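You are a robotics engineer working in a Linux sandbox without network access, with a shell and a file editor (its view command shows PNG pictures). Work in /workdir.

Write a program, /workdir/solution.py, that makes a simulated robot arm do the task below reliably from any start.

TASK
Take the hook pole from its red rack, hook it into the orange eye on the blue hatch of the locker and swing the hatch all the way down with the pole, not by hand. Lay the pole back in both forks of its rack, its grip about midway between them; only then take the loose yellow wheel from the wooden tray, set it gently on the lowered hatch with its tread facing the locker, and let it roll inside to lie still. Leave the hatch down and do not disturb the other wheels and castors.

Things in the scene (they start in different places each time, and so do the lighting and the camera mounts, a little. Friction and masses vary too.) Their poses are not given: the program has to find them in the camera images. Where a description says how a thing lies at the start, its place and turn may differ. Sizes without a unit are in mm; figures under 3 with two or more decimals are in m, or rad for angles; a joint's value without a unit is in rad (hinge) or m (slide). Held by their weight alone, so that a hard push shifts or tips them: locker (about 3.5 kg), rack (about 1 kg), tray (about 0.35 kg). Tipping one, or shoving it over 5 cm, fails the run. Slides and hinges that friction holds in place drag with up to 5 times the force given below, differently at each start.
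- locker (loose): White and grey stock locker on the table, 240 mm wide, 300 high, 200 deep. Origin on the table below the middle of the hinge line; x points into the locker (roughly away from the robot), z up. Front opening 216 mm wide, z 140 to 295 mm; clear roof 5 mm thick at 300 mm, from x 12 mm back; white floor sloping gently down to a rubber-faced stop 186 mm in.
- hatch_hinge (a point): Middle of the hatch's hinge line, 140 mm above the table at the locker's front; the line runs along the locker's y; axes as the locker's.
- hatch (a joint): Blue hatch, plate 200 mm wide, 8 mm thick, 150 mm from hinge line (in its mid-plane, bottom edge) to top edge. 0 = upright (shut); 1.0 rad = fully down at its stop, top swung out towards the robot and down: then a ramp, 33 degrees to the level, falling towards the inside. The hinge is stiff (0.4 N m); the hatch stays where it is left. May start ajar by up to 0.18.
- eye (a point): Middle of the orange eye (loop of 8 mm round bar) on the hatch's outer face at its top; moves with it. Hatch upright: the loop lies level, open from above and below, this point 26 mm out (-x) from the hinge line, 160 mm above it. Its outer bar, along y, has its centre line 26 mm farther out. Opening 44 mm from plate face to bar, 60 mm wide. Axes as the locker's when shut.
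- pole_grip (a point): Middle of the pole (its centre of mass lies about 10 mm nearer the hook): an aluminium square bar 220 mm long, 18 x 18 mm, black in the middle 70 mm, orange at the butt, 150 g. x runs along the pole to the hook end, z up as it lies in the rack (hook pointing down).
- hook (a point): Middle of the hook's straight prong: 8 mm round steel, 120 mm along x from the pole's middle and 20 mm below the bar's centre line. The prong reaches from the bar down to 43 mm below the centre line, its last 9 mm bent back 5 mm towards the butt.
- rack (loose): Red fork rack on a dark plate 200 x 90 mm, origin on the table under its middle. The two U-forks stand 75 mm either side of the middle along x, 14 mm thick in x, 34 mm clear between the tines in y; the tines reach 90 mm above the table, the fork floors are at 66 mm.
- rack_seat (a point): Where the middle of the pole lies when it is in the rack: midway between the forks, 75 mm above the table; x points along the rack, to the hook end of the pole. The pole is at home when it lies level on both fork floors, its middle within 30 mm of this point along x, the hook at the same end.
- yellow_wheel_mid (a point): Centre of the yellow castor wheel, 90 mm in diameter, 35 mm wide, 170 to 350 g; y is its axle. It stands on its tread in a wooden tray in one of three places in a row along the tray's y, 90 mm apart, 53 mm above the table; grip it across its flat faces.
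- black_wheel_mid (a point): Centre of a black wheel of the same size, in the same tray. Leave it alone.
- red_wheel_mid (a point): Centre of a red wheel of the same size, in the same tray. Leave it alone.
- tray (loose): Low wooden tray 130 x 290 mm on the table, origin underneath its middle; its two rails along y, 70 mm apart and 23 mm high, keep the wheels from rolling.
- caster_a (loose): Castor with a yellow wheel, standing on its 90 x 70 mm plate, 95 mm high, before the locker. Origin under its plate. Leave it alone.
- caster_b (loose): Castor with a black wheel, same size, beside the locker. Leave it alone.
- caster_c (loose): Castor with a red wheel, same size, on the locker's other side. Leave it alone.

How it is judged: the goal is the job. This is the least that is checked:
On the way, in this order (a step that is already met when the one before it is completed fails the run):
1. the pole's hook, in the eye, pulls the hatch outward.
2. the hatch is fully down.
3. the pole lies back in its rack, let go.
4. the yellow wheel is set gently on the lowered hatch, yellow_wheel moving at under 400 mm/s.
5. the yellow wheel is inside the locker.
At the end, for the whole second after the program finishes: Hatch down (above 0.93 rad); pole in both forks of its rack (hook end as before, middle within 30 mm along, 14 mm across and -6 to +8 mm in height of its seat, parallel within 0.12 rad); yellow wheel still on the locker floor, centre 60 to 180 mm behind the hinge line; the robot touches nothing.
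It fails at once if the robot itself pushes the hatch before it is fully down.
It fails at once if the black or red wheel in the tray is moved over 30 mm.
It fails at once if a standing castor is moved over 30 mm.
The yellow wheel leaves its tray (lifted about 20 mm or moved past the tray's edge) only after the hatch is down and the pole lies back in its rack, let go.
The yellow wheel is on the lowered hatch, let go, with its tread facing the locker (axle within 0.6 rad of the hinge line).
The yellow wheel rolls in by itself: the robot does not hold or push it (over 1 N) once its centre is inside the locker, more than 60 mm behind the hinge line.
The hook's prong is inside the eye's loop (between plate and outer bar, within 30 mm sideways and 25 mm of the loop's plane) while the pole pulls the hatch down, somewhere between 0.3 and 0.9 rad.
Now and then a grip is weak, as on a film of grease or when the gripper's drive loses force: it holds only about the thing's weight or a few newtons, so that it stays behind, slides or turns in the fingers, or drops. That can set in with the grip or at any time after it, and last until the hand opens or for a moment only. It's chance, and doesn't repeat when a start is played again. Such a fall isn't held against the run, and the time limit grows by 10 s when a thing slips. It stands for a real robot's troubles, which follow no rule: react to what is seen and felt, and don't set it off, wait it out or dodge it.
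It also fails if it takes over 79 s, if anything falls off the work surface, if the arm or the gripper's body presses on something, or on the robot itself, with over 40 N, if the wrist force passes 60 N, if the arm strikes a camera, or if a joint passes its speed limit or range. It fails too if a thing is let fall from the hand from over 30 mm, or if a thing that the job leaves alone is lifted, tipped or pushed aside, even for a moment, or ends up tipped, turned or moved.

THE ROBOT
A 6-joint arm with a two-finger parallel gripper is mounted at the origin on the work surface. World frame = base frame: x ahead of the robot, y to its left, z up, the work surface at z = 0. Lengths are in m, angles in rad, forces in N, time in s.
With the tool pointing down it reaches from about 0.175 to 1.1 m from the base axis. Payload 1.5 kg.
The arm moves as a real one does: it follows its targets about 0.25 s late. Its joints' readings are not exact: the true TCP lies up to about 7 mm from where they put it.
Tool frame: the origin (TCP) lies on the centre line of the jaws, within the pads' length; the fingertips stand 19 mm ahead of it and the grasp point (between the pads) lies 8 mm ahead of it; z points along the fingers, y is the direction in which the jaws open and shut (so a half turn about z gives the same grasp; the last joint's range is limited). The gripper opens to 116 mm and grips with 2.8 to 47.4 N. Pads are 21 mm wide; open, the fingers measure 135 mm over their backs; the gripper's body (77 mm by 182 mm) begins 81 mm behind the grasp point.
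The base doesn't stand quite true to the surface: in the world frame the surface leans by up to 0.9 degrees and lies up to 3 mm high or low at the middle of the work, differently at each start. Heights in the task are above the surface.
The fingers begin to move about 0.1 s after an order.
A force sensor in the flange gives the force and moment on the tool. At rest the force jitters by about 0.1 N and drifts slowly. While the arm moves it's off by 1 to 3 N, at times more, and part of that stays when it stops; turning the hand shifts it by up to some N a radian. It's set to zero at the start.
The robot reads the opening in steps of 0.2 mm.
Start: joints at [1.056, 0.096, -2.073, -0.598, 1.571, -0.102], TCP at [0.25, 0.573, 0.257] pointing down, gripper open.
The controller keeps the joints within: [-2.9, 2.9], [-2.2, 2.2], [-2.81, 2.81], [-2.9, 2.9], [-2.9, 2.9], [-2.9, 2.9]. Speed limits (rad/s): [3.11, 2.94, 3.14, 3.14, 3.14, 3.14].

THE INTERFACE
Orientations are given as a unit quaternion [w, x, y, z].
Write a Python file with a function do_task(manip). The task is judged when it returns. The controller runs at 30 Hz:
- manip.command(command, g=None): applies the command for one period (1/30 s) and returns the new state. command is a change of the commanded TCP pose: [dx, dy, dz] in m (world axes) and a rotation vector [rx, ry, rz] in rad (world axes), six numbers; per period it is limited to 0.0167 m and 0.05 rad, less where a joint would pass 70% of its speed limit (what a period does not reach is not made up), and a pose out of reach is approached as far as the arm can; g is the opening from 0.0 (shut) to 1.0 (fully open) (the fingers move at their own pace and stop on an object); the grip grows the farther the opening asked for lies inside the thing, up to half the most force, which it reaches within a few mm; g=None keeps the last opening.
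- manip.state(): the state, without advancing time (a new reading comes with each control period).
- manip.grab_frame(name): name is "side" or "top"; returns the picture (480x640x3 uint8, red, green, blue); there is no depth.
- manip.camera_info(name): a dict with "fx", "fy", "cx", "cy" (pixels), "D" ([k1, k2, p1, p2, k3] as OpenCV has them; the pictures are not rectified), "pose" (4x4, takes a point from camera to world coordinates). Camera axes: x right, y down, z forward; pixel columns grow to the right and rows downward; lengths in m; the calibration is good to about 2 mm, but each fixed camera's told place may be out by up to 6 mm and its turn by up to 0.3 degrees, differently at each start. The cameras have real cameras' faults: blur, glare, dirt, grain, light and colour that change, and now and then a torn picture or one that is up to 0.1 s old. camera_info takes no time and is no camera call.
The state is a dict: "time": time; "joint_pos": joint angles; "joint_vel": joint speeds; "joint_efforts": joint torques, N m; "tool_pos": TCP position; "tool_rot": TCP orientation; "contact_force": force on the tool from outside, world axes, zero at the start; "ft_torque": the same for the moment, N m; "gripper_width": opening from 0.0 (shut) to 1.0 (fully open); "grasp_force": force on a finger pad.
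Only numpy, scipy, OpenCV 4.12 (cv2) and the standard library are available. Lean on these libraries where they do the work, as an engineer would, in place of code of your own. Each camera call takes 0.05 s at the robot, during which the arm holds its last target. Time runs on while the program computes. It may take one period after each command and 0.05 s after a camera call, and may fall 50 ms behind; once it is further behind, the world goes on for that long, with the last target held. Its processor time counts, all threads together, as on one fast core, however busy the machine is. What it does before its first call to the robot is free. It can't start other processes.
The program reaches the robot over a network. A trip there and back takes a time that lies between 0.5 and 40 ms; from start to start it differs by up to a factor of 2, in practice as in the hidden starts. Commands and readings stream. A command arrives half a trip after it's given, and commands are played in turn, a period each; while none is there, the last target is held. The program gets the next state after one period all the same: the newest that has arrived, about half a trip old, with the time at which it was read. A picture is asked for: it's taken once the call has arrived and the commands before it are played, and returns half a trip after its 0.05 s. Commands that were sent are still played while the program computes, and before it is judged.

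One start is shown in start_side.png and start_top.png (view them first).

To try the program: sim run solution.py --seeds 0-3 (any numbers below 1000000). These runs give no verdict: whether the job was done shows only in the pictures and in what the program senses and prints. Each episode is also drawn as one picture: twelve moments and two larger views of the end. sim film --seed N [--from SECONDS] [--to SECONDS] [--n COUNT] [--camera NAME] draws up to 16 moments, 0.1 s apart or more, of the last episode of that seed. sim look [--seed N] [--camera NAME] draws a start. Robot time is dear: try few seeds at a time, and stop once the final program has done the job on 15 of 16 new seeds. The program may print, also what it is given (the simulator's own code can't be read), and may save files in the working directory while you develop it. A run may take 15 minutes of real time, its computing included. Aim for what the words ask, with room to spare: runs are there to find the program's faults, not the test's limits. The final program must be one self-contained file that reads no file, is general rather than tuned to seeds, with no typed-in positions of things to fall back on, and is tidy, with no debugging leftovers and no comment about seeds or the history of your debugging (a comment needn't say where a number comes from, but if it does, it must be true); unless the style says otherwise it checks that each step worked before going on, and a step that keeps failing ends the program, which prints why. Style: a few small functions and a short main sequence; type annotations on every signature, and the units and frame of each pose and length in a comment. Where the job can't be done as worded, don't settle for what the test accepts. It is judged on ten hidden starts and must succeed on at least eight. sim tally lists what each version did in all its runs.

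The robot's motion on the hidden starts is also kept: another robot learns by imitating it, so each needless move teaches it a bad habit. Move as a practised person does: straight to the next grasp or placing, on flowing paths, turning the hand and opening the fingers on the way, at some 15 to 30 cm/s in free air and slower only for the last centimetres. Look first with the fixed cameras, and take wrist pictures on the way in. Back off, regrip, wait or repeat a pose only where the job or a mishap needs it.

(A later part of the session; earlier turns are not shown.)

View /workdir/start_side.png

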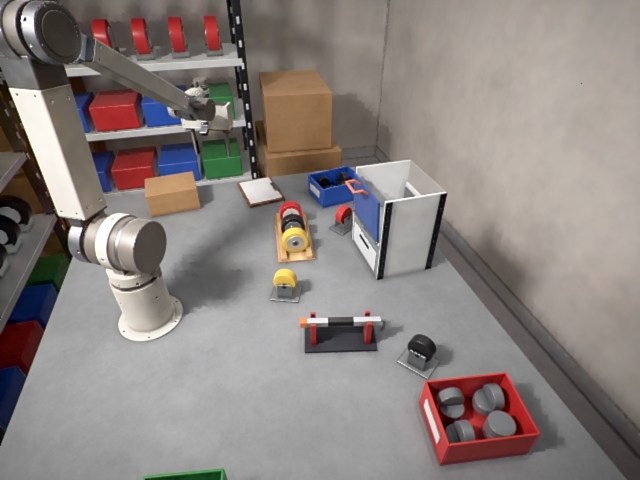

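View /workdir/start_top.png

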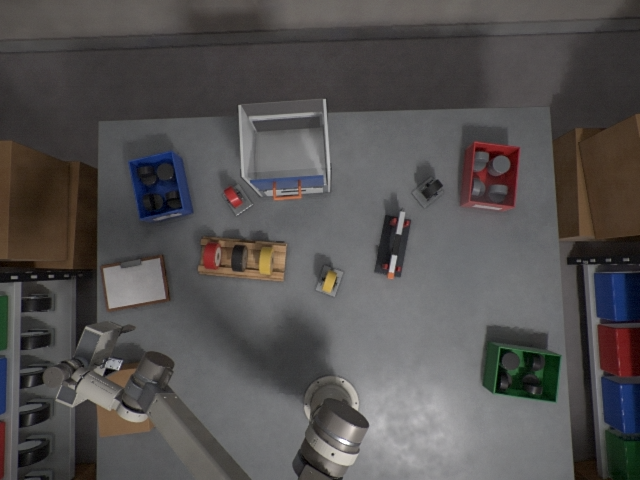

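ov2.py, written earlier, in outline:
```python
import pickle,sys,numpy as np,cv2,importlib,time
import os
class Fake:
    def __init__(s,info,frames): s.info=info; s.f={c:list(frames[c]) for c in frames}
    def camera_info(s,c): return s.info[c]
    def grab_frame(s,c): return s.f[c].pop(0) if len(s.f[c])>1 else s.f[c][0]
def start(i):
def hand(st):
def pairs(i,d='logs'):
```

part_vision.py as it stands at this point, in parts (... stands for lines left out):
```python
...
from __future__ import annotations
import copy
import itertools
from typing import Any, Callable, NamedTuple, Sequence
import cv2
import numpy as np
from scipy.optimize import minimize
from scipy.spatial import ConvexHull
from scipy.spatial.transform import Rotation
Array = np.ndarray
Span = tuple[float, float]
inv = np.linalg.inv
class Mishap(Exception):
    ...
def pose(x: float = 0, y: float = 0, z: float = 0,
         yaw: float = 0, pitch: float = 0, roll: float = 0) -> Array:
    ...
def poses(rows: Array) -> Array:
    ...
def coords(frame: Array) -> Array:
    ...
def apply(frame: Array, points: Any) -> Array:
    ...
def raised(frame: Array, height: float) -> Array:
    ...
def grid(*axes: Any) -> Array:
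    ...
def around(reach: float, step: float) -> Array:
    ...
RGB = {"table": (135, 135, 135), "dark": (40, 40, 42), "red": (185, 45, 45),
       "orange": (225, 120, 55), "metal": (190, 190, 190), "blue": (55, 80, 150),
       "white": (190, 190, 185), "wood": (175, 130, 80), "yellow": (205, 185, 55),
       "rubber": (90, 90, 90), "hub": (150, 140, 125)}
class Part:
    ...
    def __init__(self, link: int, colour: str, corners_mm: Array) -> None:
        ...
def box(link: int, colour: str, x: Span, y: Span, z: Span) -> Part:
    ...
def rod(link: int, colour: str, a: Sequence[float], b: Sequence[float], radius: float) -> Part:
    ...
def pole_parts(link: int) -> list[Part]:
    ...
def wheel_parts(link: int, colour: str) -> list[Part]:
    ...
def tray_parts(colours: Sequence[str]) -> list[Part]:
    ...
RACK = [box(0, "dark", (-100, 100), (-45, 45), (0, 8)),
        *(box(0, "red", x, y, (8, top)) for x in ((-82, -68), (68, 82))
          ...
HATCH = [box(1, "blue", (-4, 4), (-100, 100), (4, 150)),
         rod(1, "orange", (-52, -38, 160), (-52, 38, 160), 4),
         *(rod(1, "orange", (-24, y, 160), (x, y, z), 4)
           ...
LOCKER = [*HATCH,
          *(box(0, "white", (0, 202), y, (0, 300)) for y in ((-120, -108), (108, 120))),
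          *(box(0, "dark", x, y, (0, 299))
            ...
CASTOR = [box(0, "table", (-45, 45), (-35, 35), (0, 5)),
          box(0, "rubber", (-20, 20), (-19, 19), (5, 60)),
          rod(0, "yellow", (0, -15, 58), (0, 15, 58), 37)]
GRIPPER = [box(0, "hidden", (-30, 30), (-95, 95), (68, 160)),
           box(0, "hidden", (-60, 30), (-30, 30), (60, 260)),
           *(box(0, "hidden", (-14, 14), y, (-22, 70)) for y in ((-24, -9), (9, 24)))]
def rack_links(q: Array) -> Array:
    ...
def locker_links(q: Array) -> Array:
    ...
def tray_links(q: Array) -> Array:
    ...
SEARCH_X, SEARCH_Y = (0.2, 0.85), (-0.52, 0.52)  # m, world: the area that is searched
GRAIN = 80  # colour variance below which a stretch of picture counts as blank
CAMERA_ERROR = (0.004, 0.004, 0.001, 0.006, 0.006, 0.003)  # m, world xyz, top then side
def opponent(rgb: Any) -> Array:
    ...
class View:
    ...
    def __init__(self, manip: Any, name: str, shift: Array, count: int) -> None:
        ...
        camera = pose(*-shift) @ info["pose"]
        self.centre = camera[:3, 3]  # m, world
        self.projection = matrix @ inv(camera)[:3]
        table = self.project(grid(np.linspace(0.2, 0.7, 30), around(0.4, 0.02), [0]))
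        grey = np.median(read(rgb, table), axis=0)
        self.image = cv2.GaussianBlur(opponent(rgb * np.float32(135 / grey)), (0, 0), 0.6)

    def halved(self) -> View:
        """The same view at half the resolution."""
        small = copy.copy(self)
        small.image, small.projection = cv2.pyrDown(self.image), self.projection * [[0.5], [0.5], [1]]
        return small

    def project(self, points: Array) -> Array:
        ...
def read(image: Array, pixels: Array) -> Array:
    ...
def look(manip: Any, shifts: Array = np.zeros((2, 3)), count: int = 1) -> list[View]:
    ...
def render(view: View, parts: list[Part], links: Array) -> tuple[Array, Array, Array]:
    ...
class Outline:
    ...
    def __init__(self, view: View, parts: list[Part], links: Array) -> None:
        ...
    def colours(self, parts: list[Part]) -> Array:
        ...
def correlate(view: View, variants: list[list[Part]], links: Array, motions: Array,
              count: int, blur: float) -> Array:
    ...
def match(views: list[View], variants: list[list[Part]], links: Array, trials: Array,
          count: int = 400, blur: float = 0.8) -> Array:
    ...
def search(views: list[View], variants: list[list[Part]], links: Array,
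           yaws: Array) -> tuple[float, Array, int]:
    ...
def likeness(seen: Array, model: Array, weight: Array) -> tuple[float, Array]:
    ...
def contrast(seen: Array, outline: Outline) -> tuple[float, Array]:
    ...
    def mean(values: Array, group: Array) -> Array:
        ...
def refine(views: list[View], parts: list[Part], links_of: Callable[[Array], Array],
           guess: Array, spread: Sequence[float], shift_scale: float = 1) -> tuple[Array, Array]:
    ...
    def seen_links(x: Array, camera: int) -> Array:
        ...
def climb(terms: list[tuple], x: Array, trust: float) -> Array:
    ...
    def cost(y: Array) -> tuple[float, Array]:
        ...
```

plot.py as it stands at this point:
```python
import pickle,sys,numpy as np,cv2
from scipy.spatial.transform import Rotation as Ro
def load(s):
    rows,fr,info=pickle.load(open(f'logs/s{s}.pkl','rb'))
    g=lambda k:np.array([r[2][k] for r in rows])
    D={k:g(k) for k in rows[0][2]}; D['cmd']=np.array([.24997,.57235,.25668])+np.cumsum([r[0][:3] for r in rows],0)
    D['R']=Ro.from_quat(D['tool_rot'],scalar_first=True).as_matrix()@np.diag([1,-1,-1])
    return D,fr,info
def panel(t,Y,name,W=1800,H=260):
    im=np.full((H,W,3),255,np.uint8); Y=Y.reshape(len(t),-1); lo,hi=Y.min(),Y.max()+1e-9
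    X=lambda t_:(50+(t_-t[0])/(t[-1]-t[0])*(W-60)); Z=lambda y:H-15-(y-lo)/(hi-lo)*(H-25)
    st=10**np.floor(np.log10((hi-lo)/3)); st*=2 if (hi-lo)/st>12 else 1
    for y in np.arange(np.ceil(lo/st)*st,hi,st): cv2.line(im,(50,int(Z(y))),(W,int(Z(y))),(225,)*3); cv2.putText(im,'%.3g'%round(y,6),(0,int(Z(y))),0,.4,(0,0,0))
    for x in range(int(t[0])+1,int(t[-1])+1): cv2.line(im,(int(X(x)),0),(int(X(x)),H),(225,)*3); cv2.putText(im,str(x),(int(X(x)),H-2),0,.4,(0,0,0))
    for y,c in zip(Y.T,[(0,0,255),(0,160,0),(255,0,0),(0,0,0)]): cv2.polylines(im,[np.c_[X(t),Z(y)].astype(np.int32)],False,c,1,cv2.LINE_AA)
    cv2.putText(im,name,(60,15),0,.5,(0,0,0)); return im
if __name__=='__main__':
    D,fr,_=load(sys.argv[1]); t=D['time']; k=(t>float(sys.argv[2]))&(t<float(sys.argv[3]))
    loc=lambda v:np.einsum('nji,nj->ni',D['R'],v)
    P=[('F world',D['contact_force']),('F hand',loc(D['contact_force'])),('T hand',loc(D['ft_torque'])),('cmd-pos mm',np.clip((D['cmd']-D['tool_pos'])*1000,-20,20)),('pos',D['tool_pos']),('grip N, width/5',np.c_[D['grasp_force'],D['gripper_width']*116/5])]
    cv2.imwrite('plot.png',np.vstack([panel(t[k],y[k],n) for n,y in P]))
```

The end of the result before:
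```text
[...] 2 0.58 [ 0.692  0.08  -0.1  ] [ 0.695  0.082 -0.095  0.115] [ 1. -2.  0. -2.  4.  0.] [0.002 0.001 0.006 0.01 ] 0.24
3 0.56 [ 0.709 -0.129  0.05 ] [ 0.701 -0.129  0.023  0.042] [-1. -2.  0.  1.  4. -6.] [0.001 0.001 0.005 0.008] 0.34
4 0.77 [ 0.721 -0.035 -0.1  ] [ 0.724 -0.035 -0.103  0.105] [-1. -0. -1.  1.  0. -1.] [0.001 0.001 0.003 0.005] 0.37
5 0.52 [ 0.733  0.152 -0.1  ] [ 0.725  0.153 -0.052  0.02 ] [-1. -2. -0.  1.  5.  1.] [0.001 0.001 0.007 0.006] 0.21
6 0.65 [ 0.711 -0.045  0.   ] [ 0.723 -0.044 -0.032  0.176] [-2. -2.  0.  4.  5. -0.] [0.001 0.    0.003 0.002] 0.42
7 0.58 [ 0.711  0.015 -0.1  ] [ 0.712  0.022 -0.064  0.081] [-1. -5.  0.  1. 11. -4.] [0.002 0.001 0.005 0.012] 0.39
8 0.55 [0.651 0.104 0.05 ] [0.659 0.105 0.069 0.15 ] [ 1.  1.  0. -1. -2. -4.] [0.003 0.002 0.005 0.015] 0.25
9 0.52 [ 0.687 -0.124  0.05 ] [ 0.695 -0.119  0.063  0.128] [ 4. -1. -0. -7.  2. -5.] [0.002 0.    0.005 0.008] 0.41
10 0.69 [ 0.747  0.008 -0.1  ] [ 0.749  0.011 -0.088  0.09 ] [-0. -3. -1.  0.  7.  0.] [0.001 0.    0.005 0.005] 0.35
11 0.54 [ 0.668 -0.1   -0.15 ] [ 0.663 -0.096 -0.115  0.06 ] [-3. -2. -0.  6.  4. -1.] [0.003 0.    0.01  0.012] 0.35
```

```bash
cd /workdir; cat > t10.py <<'E'
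from ov2 import *
ims=[]
for i in (5,6,9):
    V=S.look(start(i),count=3)
    q,sh,_=S.locate(V,'l',[S.LOCKER],S.locker_links,[.09],[.1])
    ims.append(np.vstack([overlay(v,S.LOCKER,S.locker_links(q),4,150,s) for v,s in zip(V,sh)]))
P=S.RACK+S.pole_parts(1)
q,sh,_=S.locate(V,'l',[P],S.rack_links,[0,0,0],[.008,.004,.02])
ims.append(np.vstack([overlay(v,P,S.rack_links(q),6,100,s) for v,s in zip(V,sh)]))
cv2.imwrite('a.png',np.hstack(ims))
ims=[]
grip=S.pose(.01,0,.003)
parts=S.pole_parts(0)+[S.Part(1,'hidden',1000*p.corners) for p in S.GRIPPER]
for i in range(6):
    sc=S.Scene(start(i)); col=[]
    for n,(H,F,st) in enumerate(pairs(i)[:2]):
        V=S.look(F(),sc.locker_shifts)
        print(i,n,end=' '); g=S.see_grip(V,H,grip)
        lf=lambda q:np.array([H@np.linalg.inv(S.pose(*q[:3],0,q[3])),H])
        q,_=S.refine(V,parts,lf,S.coords(g)[[0,1,2,4]],[.006,.005,.005,.1],.1); print('      refined',q-[.01,0,.003,0])
        col.append(overlay(V[1],S.pole_parts(0),lf(q),4,100))
        col.append(overlay(V[0],S.pole_parts(0),lf(q),4,100))
    ims.append(np.vstack(col))
cv2.imwrite('b.png',np.hstack(ims))
E
export OMP_NUM_THREADS=1 OPENBLAS_NUM_THREADS=1; python3 t10.py
```

View /workdir/a.png

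View /workdir/b.png

```text
0 0 see_grip [ 0.002  0.    -0.008  0.     0.035  0.   ] 0.51
      refined [ 0.003 -0.01  -0.007  0.065]
0 1 see_grip [ 0.     0.    -0.006  0.     0.02   0.   ] 0.73
      refined [ 0.002 -0.007  0.002 -0.023]
1 0 see_grip [ 0.002  0.     0.014  0.    -0.595  0.   ] 0.69
      refined [ 0.001 -0.003  0.015 -0.585]
1 1 see_grip [0.002 0.    0.    0.    0.085 0.   ] 0.52
      refined [ 0.001 -0.009  0.     0.137]
2 0 see_grip [0.006 0.    0.    0.    0.1   0.   ] 0.66
      refined [ 0.006 -0.    -0.001  0.112]
2 1 see_grip [0.004 0.    0.    0.    0.165 0.   ] 0.55
      refined [ 0.005 -0.002  0.001  0.196]
3 0 see_grip [0.    0.    0.    0.    0.015 0.   ] 0.59
      refined [ 0.    -0.004  0.006  0.008]
3 1 see_grip [-0.002  0.     0.     0.     0.285  0.   ] 0.57
      refined [-0.002 -0.    -0.     0.287]
4 0 see_grip [ 0.006  0.    -0.004  0.    -0.015  0.   ] 0.58
      refined [ 0.006 -0.006 -0.003  0.006]
4 1 see_grip [ 0.002  0.    -0.002  0.     0.055  0.   ] 0.69
      refined [ 0.002 -0.002 -0.002  0.055]
5 0 see_grip [-0.004  0.     0.016  0.    -0.615  0.   ] 0.57
      refined [-0.01  -0.001  0.021 -0.726]
5 1 see_grip [-0.002  0.    -0.006  0.     0.265  0.   ] 0.53
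      refined [-0.001 -0.006 -0.006  0.281]
```

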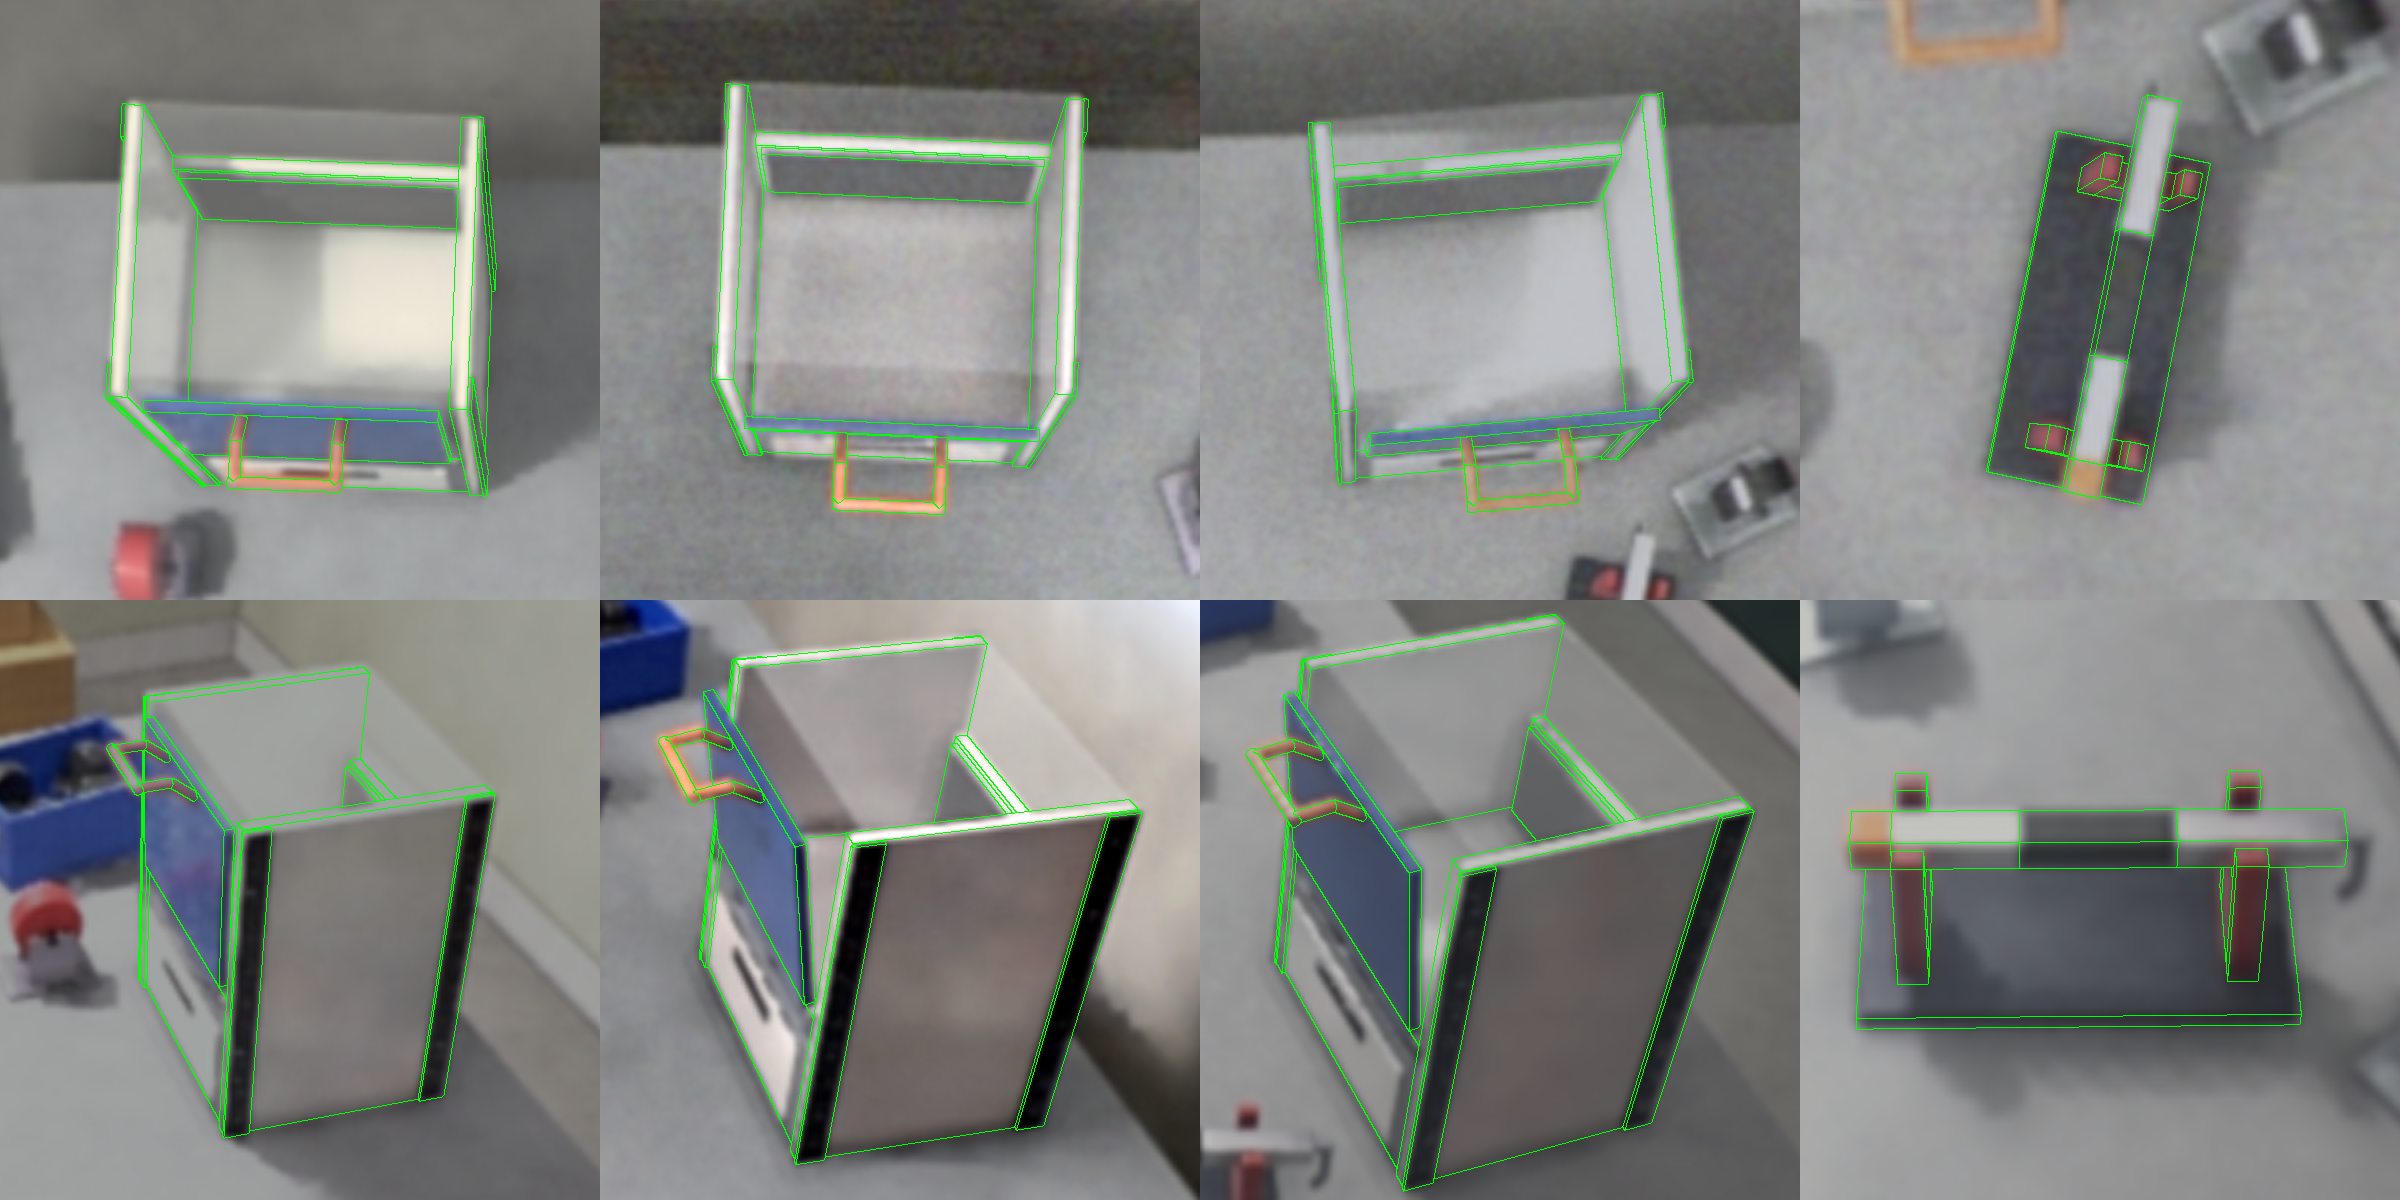

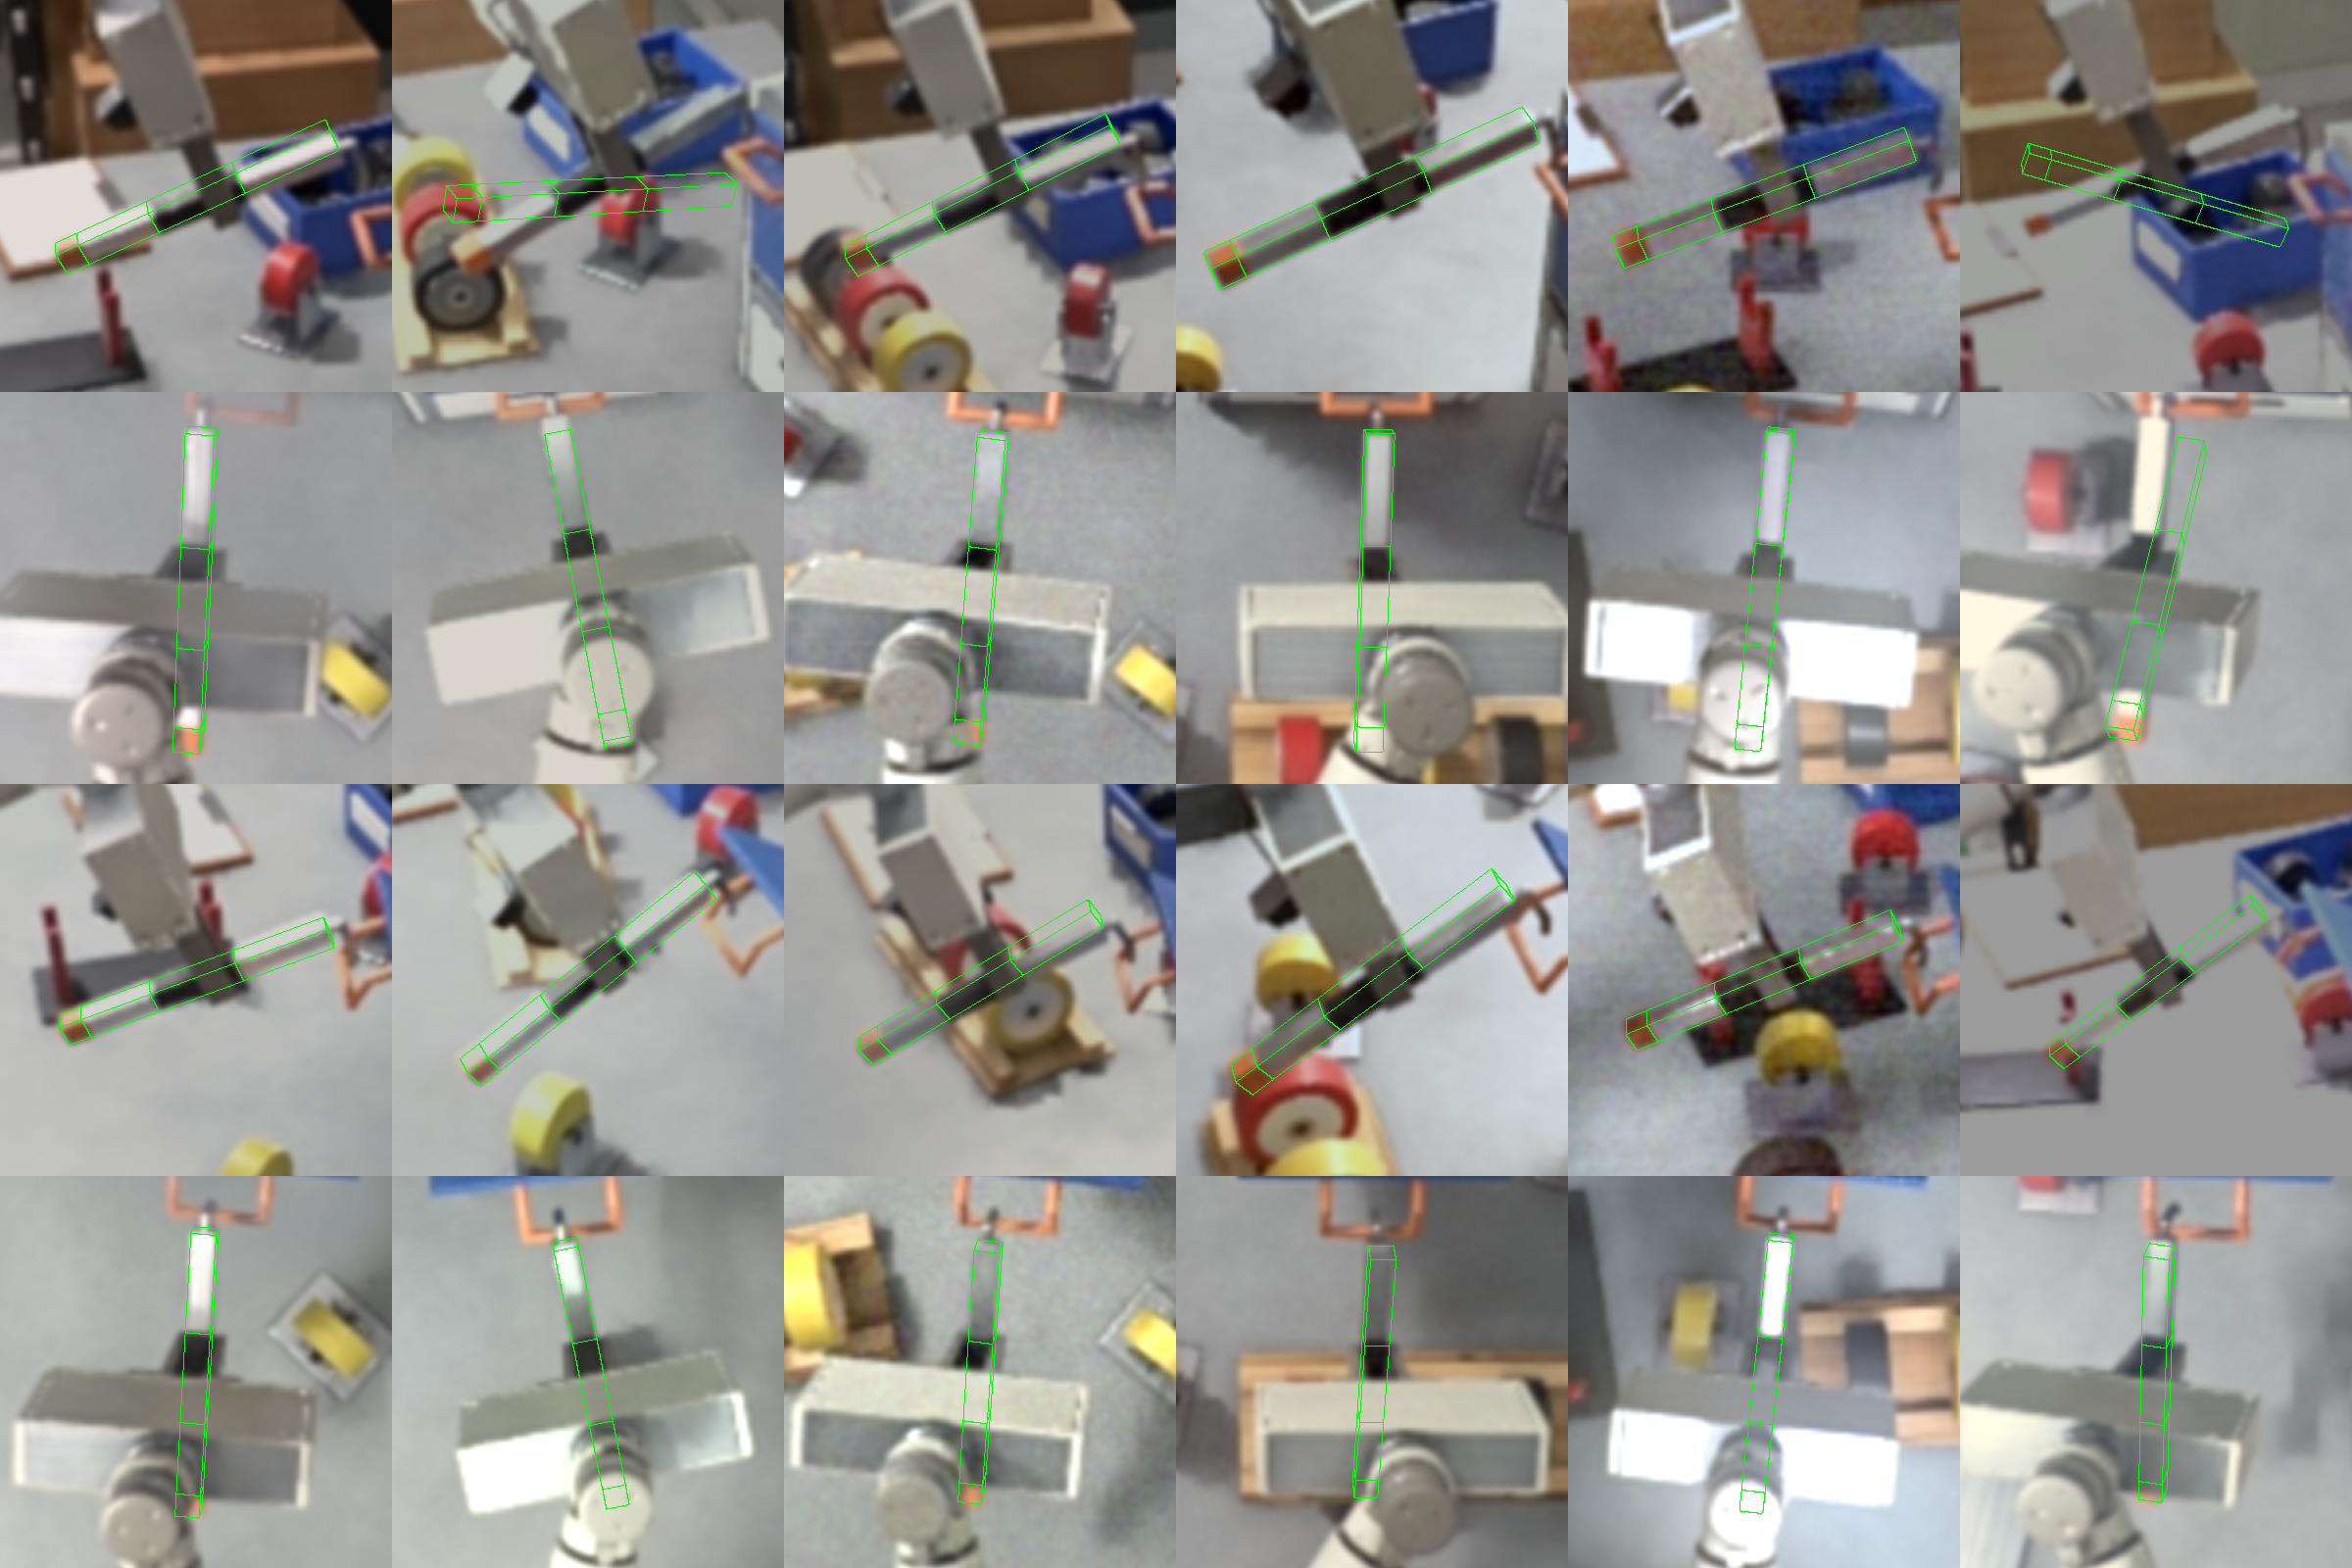

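```bash
cd /workdir; python3 - <<'E'
s=open('part_vision.py').read()
s=s.replace('''    def halved(self''','''    def without(self, backdrop: View) -> View:
        """The same view with all that still looks as in the backdrop faded to the table's grey."""
        change = np.linalg.norm(cv2.blur(self.image - backdrop.image, (3, 3)), axis=2, keepdims=True)
        grey, bare = opponent(RGB["table"]), copy.copy(self)
        bare.image = grey + (self.image - grey) * np.clip((change - 8) / 16, 0, 1)
        return bare

    def halved(self''')
open('part_vision.py','w').write(s)
E
cat part_vision.py part_task.py > p2.py
cat > t11.py <<'E'
from ov2 import *
ims=[]
grip=S.pose(.01,0,.003)
parts=S.pole_parts(0)+[S.Part(1,'hidden',1000*p.corners) for p in S.GRIPPER]
for i in range(6):
    sc=S.Scene(start(i)); col=[]; B=S.look(start(i),count=3)
    for n,(H,F,st) in enumerate(pairs(i)[:2]):
        V=[v.without(b) for v,b in zip(S.look(F(),sc.locker_shifts),B)]
        print(i,n,end=' '); g=S.see_grip(V,H,grip)
        lf=lambda q:np.array([H@np.linalg.inv(S.pose(*q[:3],0,q[3])),H])
        q,_=S.refine(V,parts,lf,S.coords(g)[[0,1,2,4]],[.006,.005,.005,.1],.1); print('      refined',q-[.01,0,.003,0])
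        col.append(overlay(V[1],S.pole_parts(0),lf(q),3,110))
        col.append(overlay(V[0],S.pole_parts(0),lf(q),3,110))
    ims.append(np.vstack(col))
cv2.imwrite('b.png',np.hstack(ims))
from plot import load
for s in range(6):
    D,fr,_=load(s); k0=np.argmax(D['grasp_force']>20); T=np.einsum('nji,nj->ni',D['R'],D['ft_torque'])
    print(s,(D['gripper_width'][k0-12:k0+2]*116).round(0),'\n  ',(T[k0-12:k0+2,0]-T[k0-14:k0-10,0].mean()).round(2))
E
export OMP_NUM_THREADS=1 OPENBLAS_NUM_THREADS=1; python3 t11.py
```

View /workdir/b.png

```text
0 0 see_grip [ 0.     0.    -0.016  0.     0.095  0.   ] 0.55
      refined [ 0.003 -0.009 -0.008  0.068]
0 1 see_grip [ 0.     0.    -0.008  0.     0.015  0.   ] 0.76
      refined [ 0.001 -0.006 -0.007  0.063]
1 0 see_grip [ 0.004  0.    -0.002  0.    -0.04   0.   ] 0.64
      refined [ 0.004 -0.001 -0.005 -0.033]
1 1 see_grip [ 0.     0.    -0.002  0.     0.14   0.   ] 0.53
      refined [ 0.001 -0.009  0.     0.143]
2 0 see_grip [0.006 0.    0.    0.    0.065 0.   ] 0.73
      refined [ 0.006 -0.001 -0.     0.084]
2 1 see_grip [ 0.002  0.    -0.002  0.     0.18   0.   ] 0.63
      refined [ 0.006 -0.004  0.001  0.196]
3 0 see_grip [0.    0.    0.    0.    0.015 0.   ] 0.7
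      refined [-0.    -0.002  0.004  0.012]
3 1 see_grip [-0.002  0.     0.002  0.     0.27   0.   ] 0.64
      refined [-0.002 -0.001  0.001  0.306]
4 0 see_grip [ 0.004  0.    -0.012  0.     0.06   0.   ] 0.62
      refined [ 0.005 -0.005 -0.005  0.023]
4 1 see_grip [ 0.002  0.    -0.002  0.     0.055  0.   ] 0.7
      refined [ 0.002 -0.002 -0.005  0.077]
5 0 see_grip [ 0.002  0.    -0.002  0.    -0.005  0.   ] 0.46
      refined [ 0.003 -0.008  0.     0.011]
5 1 see_grip [ 0.     0.    -0.004  0.     0.22   0.   ] 0.5
      refined [ 0.    -0.003 -0.005  0.219]
0 [60. 59. 55. 52. 48. 44. 39. 35. 31. 26. 22. 18. 18. 18.] 
   [ 0.01 -0.01 -0.    0.01  0.   -0.    0.01 -0.02 -0.09 -0.07 -0.67 -0.02 -0.09 -0.11]
1 [60. 59. 56. 53. 49. 45. 40. 36. 32. 28. 23. 19. 18. 18.] 
   [ 0.01 -0.   -0.01 -0.01 -0.01 -0.01 -0.21 -0.12 -0.09 -0.1  -0.99 -0.25  0.21  0.08]
2 [60. 59. 56. 53. 49. 45. 40. 36. 32. 28. 23. 19. 18. 18.] 
   [ 0.01 -0.01 -0.01 -0.01 -0.02  0.01  0.02 -0.01 -0.01  0.   -0.02 -0.08  0.14  0.18]
3 [60. 59. 55. 52. 48. 44. 39. 35. 31. 26. 22. 18. 18. 18.] 
   [-0.    0.   -0.    0.01 -0.01  0.   -0.01 -0.01  0.   -0.01  0.4  -0.34 -0.05 -0.05]
4 [60. 59. 56. 53. 49. 45. 40. 36. 32. 28. 23. 19. 18. 18.] 
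   [ 0.   -0.01 -0.01  0.    0.   -0.    0.01  0.01  0.    0.01 -0.05 -0.07  0.05  0.  ]
5 [60. 59. 56. 53. 49. 45. 40. 36. 32. 28. 23. 19. 18. 18.] 
   [-0.01  0.    0.01 -0.01 -0.02 -0.01 -0.   -0.   -0.   -0.09 -0.08 -0.55  0.07  0.03]
```

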